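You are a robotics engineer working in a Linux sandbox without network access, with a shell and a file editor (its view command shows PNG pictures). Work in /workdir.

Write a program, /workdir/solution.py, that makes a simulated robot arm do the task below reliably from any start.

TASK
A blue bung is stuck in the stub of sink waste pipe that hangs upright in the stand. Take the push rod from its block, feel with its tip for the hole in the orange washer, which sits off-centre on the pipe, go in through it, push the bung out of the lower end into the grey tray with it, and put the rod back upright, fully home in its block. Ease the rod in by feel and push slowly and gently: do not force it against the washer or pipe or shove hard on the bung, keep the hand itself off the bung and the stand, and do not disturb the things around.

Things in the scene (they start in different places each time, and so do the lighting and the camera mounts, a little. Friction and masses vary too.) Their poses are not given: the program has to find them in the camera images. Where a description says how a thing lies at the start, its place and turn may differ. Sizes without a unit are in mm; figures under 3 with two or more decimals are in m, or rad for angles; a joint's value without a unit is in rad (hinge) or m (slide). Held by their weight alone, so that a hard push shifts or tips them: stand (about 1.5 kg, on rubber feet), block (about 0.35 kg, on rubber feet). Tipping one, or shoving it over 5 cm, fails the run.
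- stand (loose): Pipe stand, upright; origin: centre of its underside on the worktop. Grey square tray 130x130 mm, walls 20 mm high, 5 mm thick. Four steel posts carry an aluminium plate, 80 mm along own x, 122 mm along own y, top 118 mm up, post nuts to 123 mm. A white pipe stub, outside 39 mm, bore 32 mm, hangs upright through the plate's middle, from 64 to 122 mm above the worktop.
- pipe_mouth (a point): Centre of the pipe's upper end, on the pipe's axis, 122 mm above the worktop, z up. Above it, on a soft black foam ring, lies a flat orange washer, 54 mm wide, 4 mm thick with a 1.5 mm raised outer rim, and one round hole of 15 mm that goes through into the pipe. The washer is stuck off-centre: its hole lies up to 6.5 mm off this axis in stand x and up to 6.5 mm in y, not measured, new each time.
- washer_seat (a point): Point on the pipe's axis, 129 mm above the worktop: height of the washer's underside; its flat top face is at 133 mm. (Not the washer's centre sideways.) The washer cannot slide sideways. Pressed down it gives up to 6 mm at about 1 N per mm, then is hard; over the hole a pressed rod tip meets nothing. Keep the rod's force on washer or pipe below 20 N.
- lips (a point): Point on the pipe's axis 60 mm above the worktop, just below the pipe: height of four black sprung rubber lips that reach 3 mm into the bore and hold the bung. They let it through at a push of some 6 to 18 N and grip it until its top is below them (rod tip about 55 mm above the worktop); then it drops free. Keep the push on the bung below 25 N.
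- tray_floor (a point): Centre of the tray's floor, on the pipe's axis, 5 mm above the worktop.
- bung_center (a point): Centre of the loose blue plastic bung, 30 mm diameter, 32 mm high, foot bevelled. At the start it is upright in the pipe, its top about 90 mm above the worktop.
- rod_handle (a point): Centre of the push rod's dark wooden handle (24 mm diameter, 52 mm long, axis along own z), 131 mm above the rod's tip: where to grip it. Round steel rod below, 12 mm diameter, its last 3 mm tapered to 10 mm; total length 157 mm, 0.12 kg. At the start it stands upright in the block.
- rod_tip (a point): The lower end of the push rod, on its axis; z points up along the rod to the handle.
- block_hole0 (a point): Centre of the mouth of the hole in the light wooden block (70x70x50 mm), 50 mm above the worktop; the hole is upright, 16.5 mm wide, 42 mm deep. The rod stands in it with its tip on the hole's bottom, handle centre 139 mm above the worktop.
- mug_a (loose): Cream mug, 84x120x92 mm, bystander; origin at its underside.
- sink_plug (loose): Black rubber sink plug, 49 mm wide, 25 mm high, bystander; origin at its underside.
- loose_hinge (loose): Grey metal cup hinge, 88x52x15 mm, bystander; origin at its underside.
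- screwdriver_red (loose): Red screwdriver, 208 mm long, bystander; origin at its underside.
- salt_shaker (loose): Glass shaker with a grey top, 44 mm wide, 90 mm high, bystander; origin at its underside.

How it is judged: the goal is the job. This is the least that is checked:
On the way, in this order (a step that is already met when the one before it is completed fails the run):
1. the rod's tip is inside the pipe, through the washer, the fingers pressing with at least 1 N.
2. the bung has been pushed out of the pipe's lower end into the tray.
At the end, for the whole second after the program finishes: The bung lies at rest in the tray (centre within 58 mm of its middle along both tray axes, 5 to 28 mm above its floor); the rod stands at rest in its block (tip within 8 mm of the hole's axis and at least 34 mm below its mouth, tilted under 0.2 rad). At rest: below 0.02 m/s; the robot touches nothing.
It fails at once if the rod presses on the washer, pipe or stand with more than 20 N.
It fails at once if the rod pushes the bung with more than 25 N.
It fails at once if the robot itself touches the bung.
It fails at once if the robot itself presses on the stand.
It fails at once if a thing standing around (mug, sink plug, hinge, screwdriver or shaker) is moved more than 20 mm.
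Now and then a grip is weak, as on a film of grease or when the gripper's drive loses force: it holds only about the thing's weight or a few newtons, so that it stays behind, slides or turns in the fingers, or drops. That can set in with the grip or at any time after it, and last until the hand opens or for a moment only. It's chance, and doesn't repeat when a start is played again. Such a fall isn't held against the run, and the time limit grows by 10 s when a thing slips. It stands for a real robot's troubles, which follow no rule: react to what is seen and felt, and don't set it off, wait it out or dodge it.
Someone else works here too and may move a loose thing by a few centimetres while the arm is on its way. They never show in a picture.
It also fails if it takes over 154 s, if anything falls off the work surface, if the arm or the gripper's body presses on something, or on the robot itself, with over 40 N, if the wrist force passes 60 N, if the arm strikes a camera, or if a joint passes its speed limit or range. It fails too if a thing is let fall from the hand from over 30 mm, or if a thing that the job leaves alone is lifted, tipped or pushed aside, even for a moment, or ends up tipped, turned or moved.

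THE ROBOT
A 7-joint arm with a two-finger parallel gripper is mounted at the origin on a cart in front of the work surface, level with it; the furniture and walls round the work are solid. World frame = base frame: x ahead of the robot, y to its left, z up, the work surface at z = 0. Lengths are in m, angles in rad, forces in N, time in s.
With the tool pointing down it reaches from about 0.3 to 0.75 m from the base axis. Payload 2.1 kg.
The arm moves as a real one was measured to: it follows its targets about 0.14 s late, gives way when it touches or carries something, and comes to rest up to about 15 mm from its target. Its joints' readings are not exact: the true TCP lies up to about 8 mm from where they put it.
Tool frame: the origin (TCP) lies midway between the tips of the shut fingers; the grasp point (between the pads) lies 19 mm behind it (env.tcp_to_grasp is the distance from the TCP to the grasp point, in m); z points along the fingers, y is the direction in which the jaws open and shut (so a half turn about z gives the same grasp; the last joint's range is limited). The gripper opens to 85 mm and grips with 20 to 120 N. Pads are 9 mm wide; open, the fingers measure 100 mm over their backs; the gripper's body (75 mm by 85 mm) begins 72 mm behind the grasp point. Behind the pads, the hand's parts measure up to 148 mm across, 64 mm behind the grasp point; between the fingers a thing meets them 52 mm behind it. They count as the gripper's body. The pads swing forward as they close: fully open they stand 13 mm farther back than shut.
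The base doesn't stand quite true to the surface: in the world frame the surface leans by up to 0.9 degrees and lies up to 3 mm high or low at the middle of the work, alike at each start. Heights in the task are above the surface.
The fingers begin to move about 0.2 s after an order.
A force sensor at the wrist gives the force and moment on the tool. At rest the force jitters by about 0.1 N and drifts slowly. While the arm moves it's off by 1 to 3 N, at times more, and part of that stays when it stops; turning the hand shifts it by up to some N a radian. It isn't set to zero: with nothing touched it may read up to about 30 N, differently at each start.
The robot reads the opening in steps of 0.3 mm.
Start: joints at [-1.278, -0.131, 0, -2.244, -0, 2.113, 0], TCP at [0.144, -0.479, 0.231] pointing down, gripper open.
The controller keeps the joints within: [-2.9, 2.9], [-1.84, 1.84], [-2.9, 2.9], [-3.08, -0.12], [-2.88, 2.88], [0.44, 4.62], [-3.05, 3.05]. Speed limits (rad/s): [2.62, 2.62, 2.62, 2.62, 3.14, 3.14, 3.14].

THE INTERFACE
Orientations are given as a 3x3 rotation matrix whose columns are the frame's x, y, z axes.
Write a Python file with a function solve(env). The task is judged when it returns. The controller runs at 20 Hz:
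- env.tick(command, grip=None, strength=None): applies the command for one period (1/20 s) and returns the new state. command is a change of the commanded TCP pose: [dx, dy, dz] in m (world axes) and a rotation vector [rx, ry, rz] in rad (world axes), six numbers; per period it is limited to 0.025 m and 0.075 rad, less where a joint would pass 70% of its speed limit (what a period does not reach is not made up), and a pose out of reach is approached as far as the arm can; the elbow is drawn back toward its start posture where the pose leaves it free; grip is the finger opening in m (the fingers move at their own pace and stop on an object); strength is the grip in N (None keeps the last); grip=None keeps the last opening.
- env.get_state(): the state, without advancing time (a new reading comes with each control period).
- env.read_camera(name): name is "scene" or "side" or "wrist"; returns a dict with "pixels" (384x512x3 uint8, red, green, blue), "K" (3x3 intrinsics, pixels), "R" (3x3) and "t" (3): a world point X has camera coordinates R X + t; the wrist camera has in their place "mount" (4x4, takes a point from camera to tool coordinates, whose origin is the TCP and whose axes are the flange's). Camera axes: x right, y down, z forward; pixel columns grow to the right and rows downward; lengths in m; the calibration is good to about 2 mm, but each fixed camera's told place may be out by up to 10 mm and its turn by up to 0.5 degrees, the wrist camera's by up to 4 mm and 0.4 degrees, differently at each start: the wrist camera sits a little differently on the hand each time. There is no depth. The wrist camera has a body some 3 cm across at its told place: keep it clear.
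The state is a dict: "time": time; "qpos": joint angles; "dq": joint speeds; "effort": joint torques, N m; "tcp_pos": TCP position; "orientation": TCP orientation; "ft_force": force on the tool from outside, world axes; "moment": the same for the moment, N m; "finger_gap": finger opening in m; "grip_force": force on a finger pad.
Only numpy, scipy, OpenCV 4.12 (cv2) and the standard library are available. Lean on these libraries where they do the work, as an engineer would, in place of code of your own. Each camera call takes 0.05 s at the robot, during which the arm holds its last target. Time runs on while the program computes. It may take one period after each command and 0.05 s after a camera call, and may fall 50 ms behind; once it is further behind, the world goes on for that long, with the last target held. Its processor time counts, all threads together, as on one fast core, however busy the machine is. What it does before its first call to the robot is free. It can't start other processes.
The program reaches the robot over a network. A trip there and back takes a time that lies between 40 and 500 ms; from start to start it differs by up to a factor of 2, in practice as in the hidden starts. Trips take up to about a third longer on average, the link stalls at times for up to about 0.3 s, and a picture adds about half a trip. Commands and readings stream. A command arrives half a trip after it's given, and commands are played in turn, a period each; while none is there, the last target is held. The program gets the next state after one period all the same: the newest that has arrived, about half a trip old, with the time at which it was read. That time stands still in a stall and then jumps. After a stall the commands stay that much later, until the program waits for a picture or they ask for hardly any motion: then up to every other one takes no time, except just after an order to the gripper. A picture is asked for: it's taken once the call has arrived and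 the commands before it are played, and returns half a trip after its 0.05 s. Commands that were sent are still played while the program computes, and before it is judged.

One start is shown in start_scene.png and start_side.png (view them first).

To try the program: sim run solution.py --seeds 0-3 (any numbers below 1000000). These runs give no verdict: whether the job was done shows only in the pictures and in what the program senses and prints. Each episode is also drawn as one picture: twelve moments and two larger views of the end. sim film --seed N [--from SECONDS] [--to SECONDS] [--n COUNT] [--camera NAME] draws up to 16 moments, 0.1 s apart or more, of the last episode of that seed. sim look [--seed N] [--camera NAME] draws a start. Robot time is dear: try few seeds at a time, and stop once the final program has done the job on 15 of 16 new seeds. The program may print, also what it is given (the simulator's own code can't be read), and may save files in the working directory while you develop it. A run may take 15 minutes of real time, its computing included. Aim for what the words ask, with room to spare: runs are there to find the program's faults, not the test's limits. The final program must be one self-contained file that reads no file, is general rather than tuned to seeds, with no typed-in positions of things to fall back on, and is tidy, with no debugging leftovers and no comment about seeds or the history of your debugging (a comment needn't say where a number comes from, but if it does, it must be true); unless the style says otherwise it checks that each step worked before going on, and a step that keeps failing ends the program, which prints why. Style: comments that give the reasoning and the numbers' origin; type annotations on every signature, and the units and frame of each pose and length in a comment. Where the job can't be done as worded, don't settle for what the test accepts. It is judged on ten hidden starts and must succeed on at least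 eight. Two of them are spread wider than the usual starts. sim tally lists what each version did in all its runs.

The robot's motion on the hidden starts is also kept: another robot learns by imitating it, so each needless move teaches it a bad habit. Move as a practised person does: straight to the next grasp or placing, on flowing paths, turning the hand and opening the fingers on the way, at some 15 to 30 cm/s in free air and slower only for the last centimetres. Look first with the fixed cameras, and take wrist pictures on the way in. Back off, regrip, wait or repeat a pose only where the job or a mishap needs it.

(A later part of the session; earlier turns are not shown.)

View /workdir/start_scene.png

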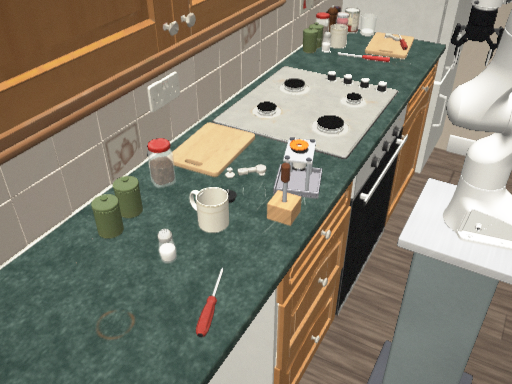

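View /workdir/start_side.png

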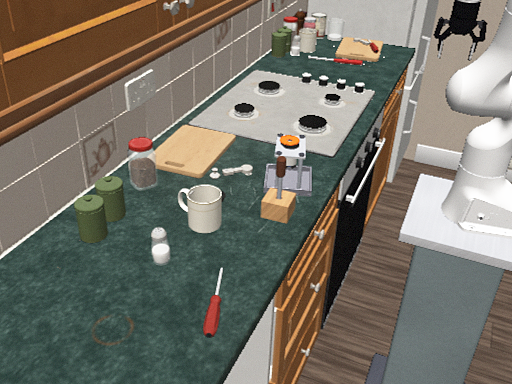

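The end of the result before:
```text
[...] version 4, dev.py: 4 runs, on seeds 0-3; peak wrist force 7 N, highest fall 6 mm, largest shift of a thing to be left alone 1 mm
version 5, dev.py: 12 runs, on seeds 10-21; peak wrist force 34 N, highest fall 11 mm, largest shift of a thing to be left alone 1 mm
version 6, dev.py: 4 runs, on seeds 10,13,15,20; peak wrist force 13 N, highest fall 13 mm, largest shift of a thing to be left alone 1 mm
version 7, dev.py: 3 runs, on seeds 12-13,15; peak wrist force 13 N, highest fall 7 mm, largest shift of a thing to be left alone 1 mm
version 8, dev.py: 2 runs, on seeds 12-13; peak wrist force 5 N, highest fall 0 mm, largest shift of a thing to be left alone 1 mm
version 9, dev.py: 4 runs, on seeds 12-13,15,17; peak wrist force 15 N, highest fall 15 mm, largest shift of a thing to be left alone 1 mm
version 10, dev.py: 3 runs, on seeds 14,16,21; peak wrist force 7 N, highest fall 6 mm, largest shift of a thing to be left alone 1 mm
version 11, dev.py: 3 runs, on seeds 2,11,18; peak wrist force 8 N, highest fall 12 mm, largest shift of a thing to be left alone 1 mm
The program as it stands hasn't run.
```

```bash
cd /workdir && cat -n solution.py | sed -n 890,1100p
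```

```bash
cd /workdir && sed -i 's/if n\[8\]==.b.:o+=\[.B.,b\*1e3\]/if n[8]=="b":o+=["B",None if b is None else b*1e3]/' t14.py && python3 t14.py 0; cat pl.py t10.py
```

```text
   890	    # ---- the bung
   891	
   892	    def push(self) -> bool:
   893	        """Push down the pipe; whether the tip got below the lips and the bung's load has gone."""
   894	        arm, top = self.arm, self.washer[2]
   895	        depths: deque[float] = deque(maxlen=round(5.0 / PERIOD))
   896	        loads: deque[float] = deque(maxlen=3)
   897	        greatest = 0.0
   898	        while True:
   899	            depth = top - arm.position[2]
   900	            depths.append(depth)
   901	            loads.append(arm.force[2])
   902	            load = float(np.mean(loads))
   903	            greatest = max(greatest, load)
   904	            if depth > FREE_DEPTH + 0.001 and min(loads) < TOUCH:
   905	                print(f"the push took {greatest:.1f} N")
   906	                return greatest > TOUCH
   907	            stuck = len(depths) == depths.maxlen and depth - depths[0] < 0.001
   908	            too_low = depth > FREE_DEPTH + 0.006 or arm.state["tcp_pos"][2] < top + FINGER_ROOM
   909	            if stuck or too_low or (arm.grip_faded and depth > BUNG_DEPTH):
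   910	                return False
   911	            # Slow on meeting the bung, and slower still before it lets go: the arm then springs
   912	            # forward by all that was commanded ahead.  The speed dies away towards the limit,
   913	            # so that the loop's delay cannot carry the load past it.
   914	            sink = min(np.interp(top - arm.goal[2], [BUNG_DEPTH - 0.01, BUNG_DEPTH], [0.025, 0.013]),
   915	                       np.interp(depth, [FREE_DEPTH - 0.022, FREE_DEPTH - 0.014], [0.025, 0.007]),
   916	                       0.0013 * (PUSH_LIMIT - load))
   917	            self.washer = self.slide_down(self.washer, sink)
   918	
   919	    def clear_pipe(self) -> None:
   920	        """With the tip in the pipe, push the bung out, taking a new grip if the rod slides."""
   921	        arm = self.arm
   922	        for _ in range(TRIES):
   923	            if self.push():
   924	                return
   925	            # The feel was not that of a bung let go.  The picture tells how deep the tip really is.
   926	            if arm.force[2] > BUMP:
   927	                arm.travel([(np.r_[arm.goal[:2] + arm.trim[:2], arm.position[2]], 0.06)])
   928	            self.look_with_rod(shaft_shows=False)
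   929	            to_go = FREE_DEPTH + 0.002 - (self.washer[2] - arm.position[2])
   930	            if to_go < 0:
   931	                return
   932	            if arm.grip_faded or arm.state["tcp_pos"][2] - to_go < self.washer[2] + FINGER_ROOM + 0.003:
   933	                print("the rod slides in the fingers; taking a new grip")
   934	                self.let_go()
   935	                self.go_above(in_pipe=True)
   936	                if not self.take_rod(in_pipe=True):
   937	                    raise RodLost
   938	        raise Failure("the bung does not come out")
   939	
   940	    # ---- putting the rod back
   941	
   942	    def seat(self) -> bool:
   943	        """With the tip in the block, lower it until it stands; whether that is on the bottom."""
   944	        arm, top = self.arm, self.block[2]
   945	        while arm.force[2] < TOUCH and top - arm.goal[2] < BLOCK_DEPTH + 0.010:
   946	            sink = np.interp(top - arm.goal[2], [BLOCK_DEPTH - 0.008, BLOCK_DEPTH], [0.03, 0.006])
   947	            self.block = self.slide_down(self.block, sink)
   948	        return top - arm.position[2] > BLOCK_DEPTH - 0.005
   949	
   950	    def put_back(self) -> None:
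   951	        """Stand the hovering rod in its block and let go."""
   952	        for _ in range(TRIES):
   953	            self.block = self.insert(measure_block, self.block)
   954	            if self.seat():
   955	                self.let_go()
   956	                self.go_above(in_pipe=False)
   957	                return
   958	            print("the rod stuck half way into the block; drawing it out again")
   959	            self.carry(self.block, self.block)
   960	        raise Failure("the rod does not go home in its block")
   961	
   962	    def recover(self) -> bool:
   963	        """Take the lost rod again; return whether it stands in the pipe rather than the block."""
   964	        print("the hold on the rod is lost")
   965	        here = self.arm.position
   966	        self.let_go()
   967	        pipe_nearer = bool(np.linalg.norm((here - self.washer)[:2]) < np.linalg.norm((here - self.block)[:2]))
   968	        for in_pipe in (pipe_nearer, not pipe_nearer):
   969	            self.go_above(in_pipe)
   970	            if self.take_rod(in_pipe):
   971	                return in_pipe
   972	        raise Failure("the rod has fallen over")
   973	
   974	    def run(self) -> None:
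   975	        self.survey()
   976	        self.choose_hand()
   977	        self.reach_over_block()
   978	        if not self.take_rod(in_pipe=False):
   979	            raise Failure("the wrist camera does not show the rod in its block")
   980	        in_pipe = False
   981	        for _ in range(TRIES):
   982	            try:
   983	                if not self.bung_out:
   984	                    if not in_pipe:
   985	                        self.carry(self.block, self.washer)
   986	                        self.washer = self.insert(measure_washer, self.washer)
   987	                    self.clear_pipe()
   988	                    self.bung_out = in_pipe = True
   989	                if in_pipe:
   990	                    self.carry(self.washer, self.block)
   991	                self.put_back()
   992	                rod = self.find_standing_rod(False)
   993	                print("end", None if rod is None else (np.round(1000 * (rod.tip - self.block), 1), round(np.arccos(rod.up[2]), 3)))
   994	                return
   995	            except RodLost:
   996	                in_pipe = self.recover()
   997	        raise Failure("the rod keeps sliding out of the fingers")
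   998	
   999	
  1000	def solve(env: Any) -> None:
  1001	    try:
  1002	        Job(env).run()
  1003	    except Failure as failure:
  1004	        print(f"stopped: {failure}")
```

```text
09000 [420.4 351.8  51.5] 0.01/88.4 B [420.4 351.6  52.4] [419.9 351.6  52.3] 0.03/88.8
09711 [432.7 238.7  50.4] 0.01/89.4 [432.7 238.8  50.3] 0.01/89.3 B [432.6 238.9  50.3] [432.5 238.7  50.2] 0.00/89.4
11954 [515.5 259.   49.8] 0.01/89.1 B [515.1 259.6  50.8] [514.9 259.8  50.8] 0.02/89.3
89844 [385.6 294.4  52.3] 0.09/88.7 B [386.  294.9  51.3] [385.4 294.3  51.5] 0.11/88.0
26890 [492.5 364.7  50.2] 0.01/89.6 B [491.5 365.5  51.1] [490.9 365.7  51.3] 0.02/89.4
59504 [400.8 311.   51.2] 0.01/89.8 B [400.6 311.2  51.1] [400.6 311.   51. ] 0.02/89.9
45311 [432.  440.1  51.9] 0.02/90.2 B [430.9 440.6  52.8] [430.5 440.7  52.8] 0.02/90.0
95365 [437.5 291.6  51. ] 0.01/89.0
75914 [554.7 215.   48.4] 0.01/90.0
82014 [406.  301.7  51.9] 0.01/89.1 B [405.7 302.   51.9] [405.2 301.4  52. ] 0.05/89.4
00655 [410.9 314.7  51.5] 0.01/89.1 B [410.9 314.9  51.2] [410.8 314.7  51.4] 0.01/89.4
47802 [513.4 268.1  49.6] 0.01/89.6 B [512.9 268.8  50.6] [512.6 269.   50.7] 0.02/89.4
18123 [401.  308.8  52. ] 0.01/88.8 B [400.8 309.   51.9] [400.9 308.7  51.7] 0.02/88.8
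79301 [554.2 214.1  47.9] 0.01/90.3 B [553.8 215.1  49.4] [553.2 215.2  49.6] 0.02/89.9
61559 [436.6 290.8  51. ] 0.01/88.8 B [436.2 291.5  51.1] [436.1 291.4  51.2] 0.02/89.0
07215 [431.6 438.1  51.9] 0.01/90.2 B [430.  438.6  52.6] [429.6 438.7  52.9] 0.12/89.0
41037 [497.1 282.   49.6] 0.01/90.0 B [496.3 282.9  51.2] [496.1 282.9  51.1] 0.02/89.5
from kin import *
import pickle,sys,cv2,glob
f=sys.argv[1]; D=pickle.load(open(glob.glob('data/run_*'+f+'*')[0],'rb'));T=D['ticks']
a,b=(float(sys.argv[2]),float(sys.argv[3])) if len(sys.argv)>2 else (0,999)
T=[k for k in T if a<=k['s']['time']<=b];g=lambda n:np.array([k[n] for k in T]);t=np.array([k['s']['time'] for k in T])
tcp=np.array([k['s']['tcp_pos'] for k in T]);v=np.r_[0,np.linalg.norm(np.diff(g('sent'),axis=0),axis=1)*20e3]
plot([('z goal,meas',t,[g('goal')[:,2]*1e3,g('pos')[:,2]*1e3]),('xy err',t,np.clip((g('pos')-g('goal'))[:,:2].T*1e3,-6,6)),('trim',t,g('trim')[:,:2].T*1e3),('force xyz',t,g('f').T),('cmd speed',t,v),('gap,grip',t,[[k['s']['finger_gap']*1e3 for k in T],[k['s']['grip_force'] for k in T]])],'pics/p.png',W=1700,H=190)
ims=[]
for i,(n,c,s,k) in enumerate(D['pics']):
    if i<2:continue
    im=c['pixels'][...,::-1].copy()
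    for j,nm,r,polys,dt in D['fits']:
        if j==i:
            print(i,nm,None if r is None else np.round(r*1e3,1),round(dt,2))
            for P in polys or []:cv2.polylines(im,[cv2.convexHull((P*16).astype(np.int32))],True,(255,255,0),1,cv2.LINE_AA,4)
    cv2.putText(im,'%d t=%.1f'%(i,s['time']),(5,20),0,.6,(0,0,255),2);ims.append(im)
while len(ims)%4:ims.append(ims[0]*0)
cv2.imwrite('pics/m.png',np.vstack([np.hstack(ims[i:i+4]) for i in range(0,len(ims),4)]))
import pickle,glob,cv2,numpy as np,sys
import solution as S
def fv(c):return S.View(c['pixels'].astype(np.float32),c['K'],c['R'].T,-c['R'].T@c['t'])
ims=[]
for n in sys.argv[1:]:
    D=pickle.load(open(glob.glob('data/run_*%s.pkl'%n)[0],'rb'));a,b=fv(D['pics'][0][1]),fv(D['pics'][-1][1]);p=S.spot_washer(a,np.zeros(3),.78)[0]
    u=a.project(p).astype(int);im=np.hstack([cv2.resize(v.pixels[u[1]-25:u[1]+85,u[0]-50:u[0]+50,::-1].astype(np.uint8),None,fx=3.2,fy=3.2,interpolation=cv2.INTER_CUBIC) for v in(a,b)])
    for x in(160,480):cv2.drawMarker(im,(x,80),(0,0,255),0,120,1)
    cv2.putText(im,n,(5,20),0,.6,(0,0,255),2);ims.append(im)
while len(ims)%3:ims.append(ims[0]*0)
cv2.imwrite('pics/m.png',np.vstack([np.hstack(ims[i:i+3]) for i in range(0,len(ims),3)]))
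Traceback (most recent call last):
  File "/workdir/t14.py", line 24, in <module>
    b=m('block open',S.measure_block,w,r[:3],fg);rr=m('standing',S.measure_standing_rod,w,b-.021*S.UP,[.11],fg)
                                                                                          ~^~~~~~~~~~
TypeError: unsupported operand type(s) for -: 'NoneType' and 'float'
```

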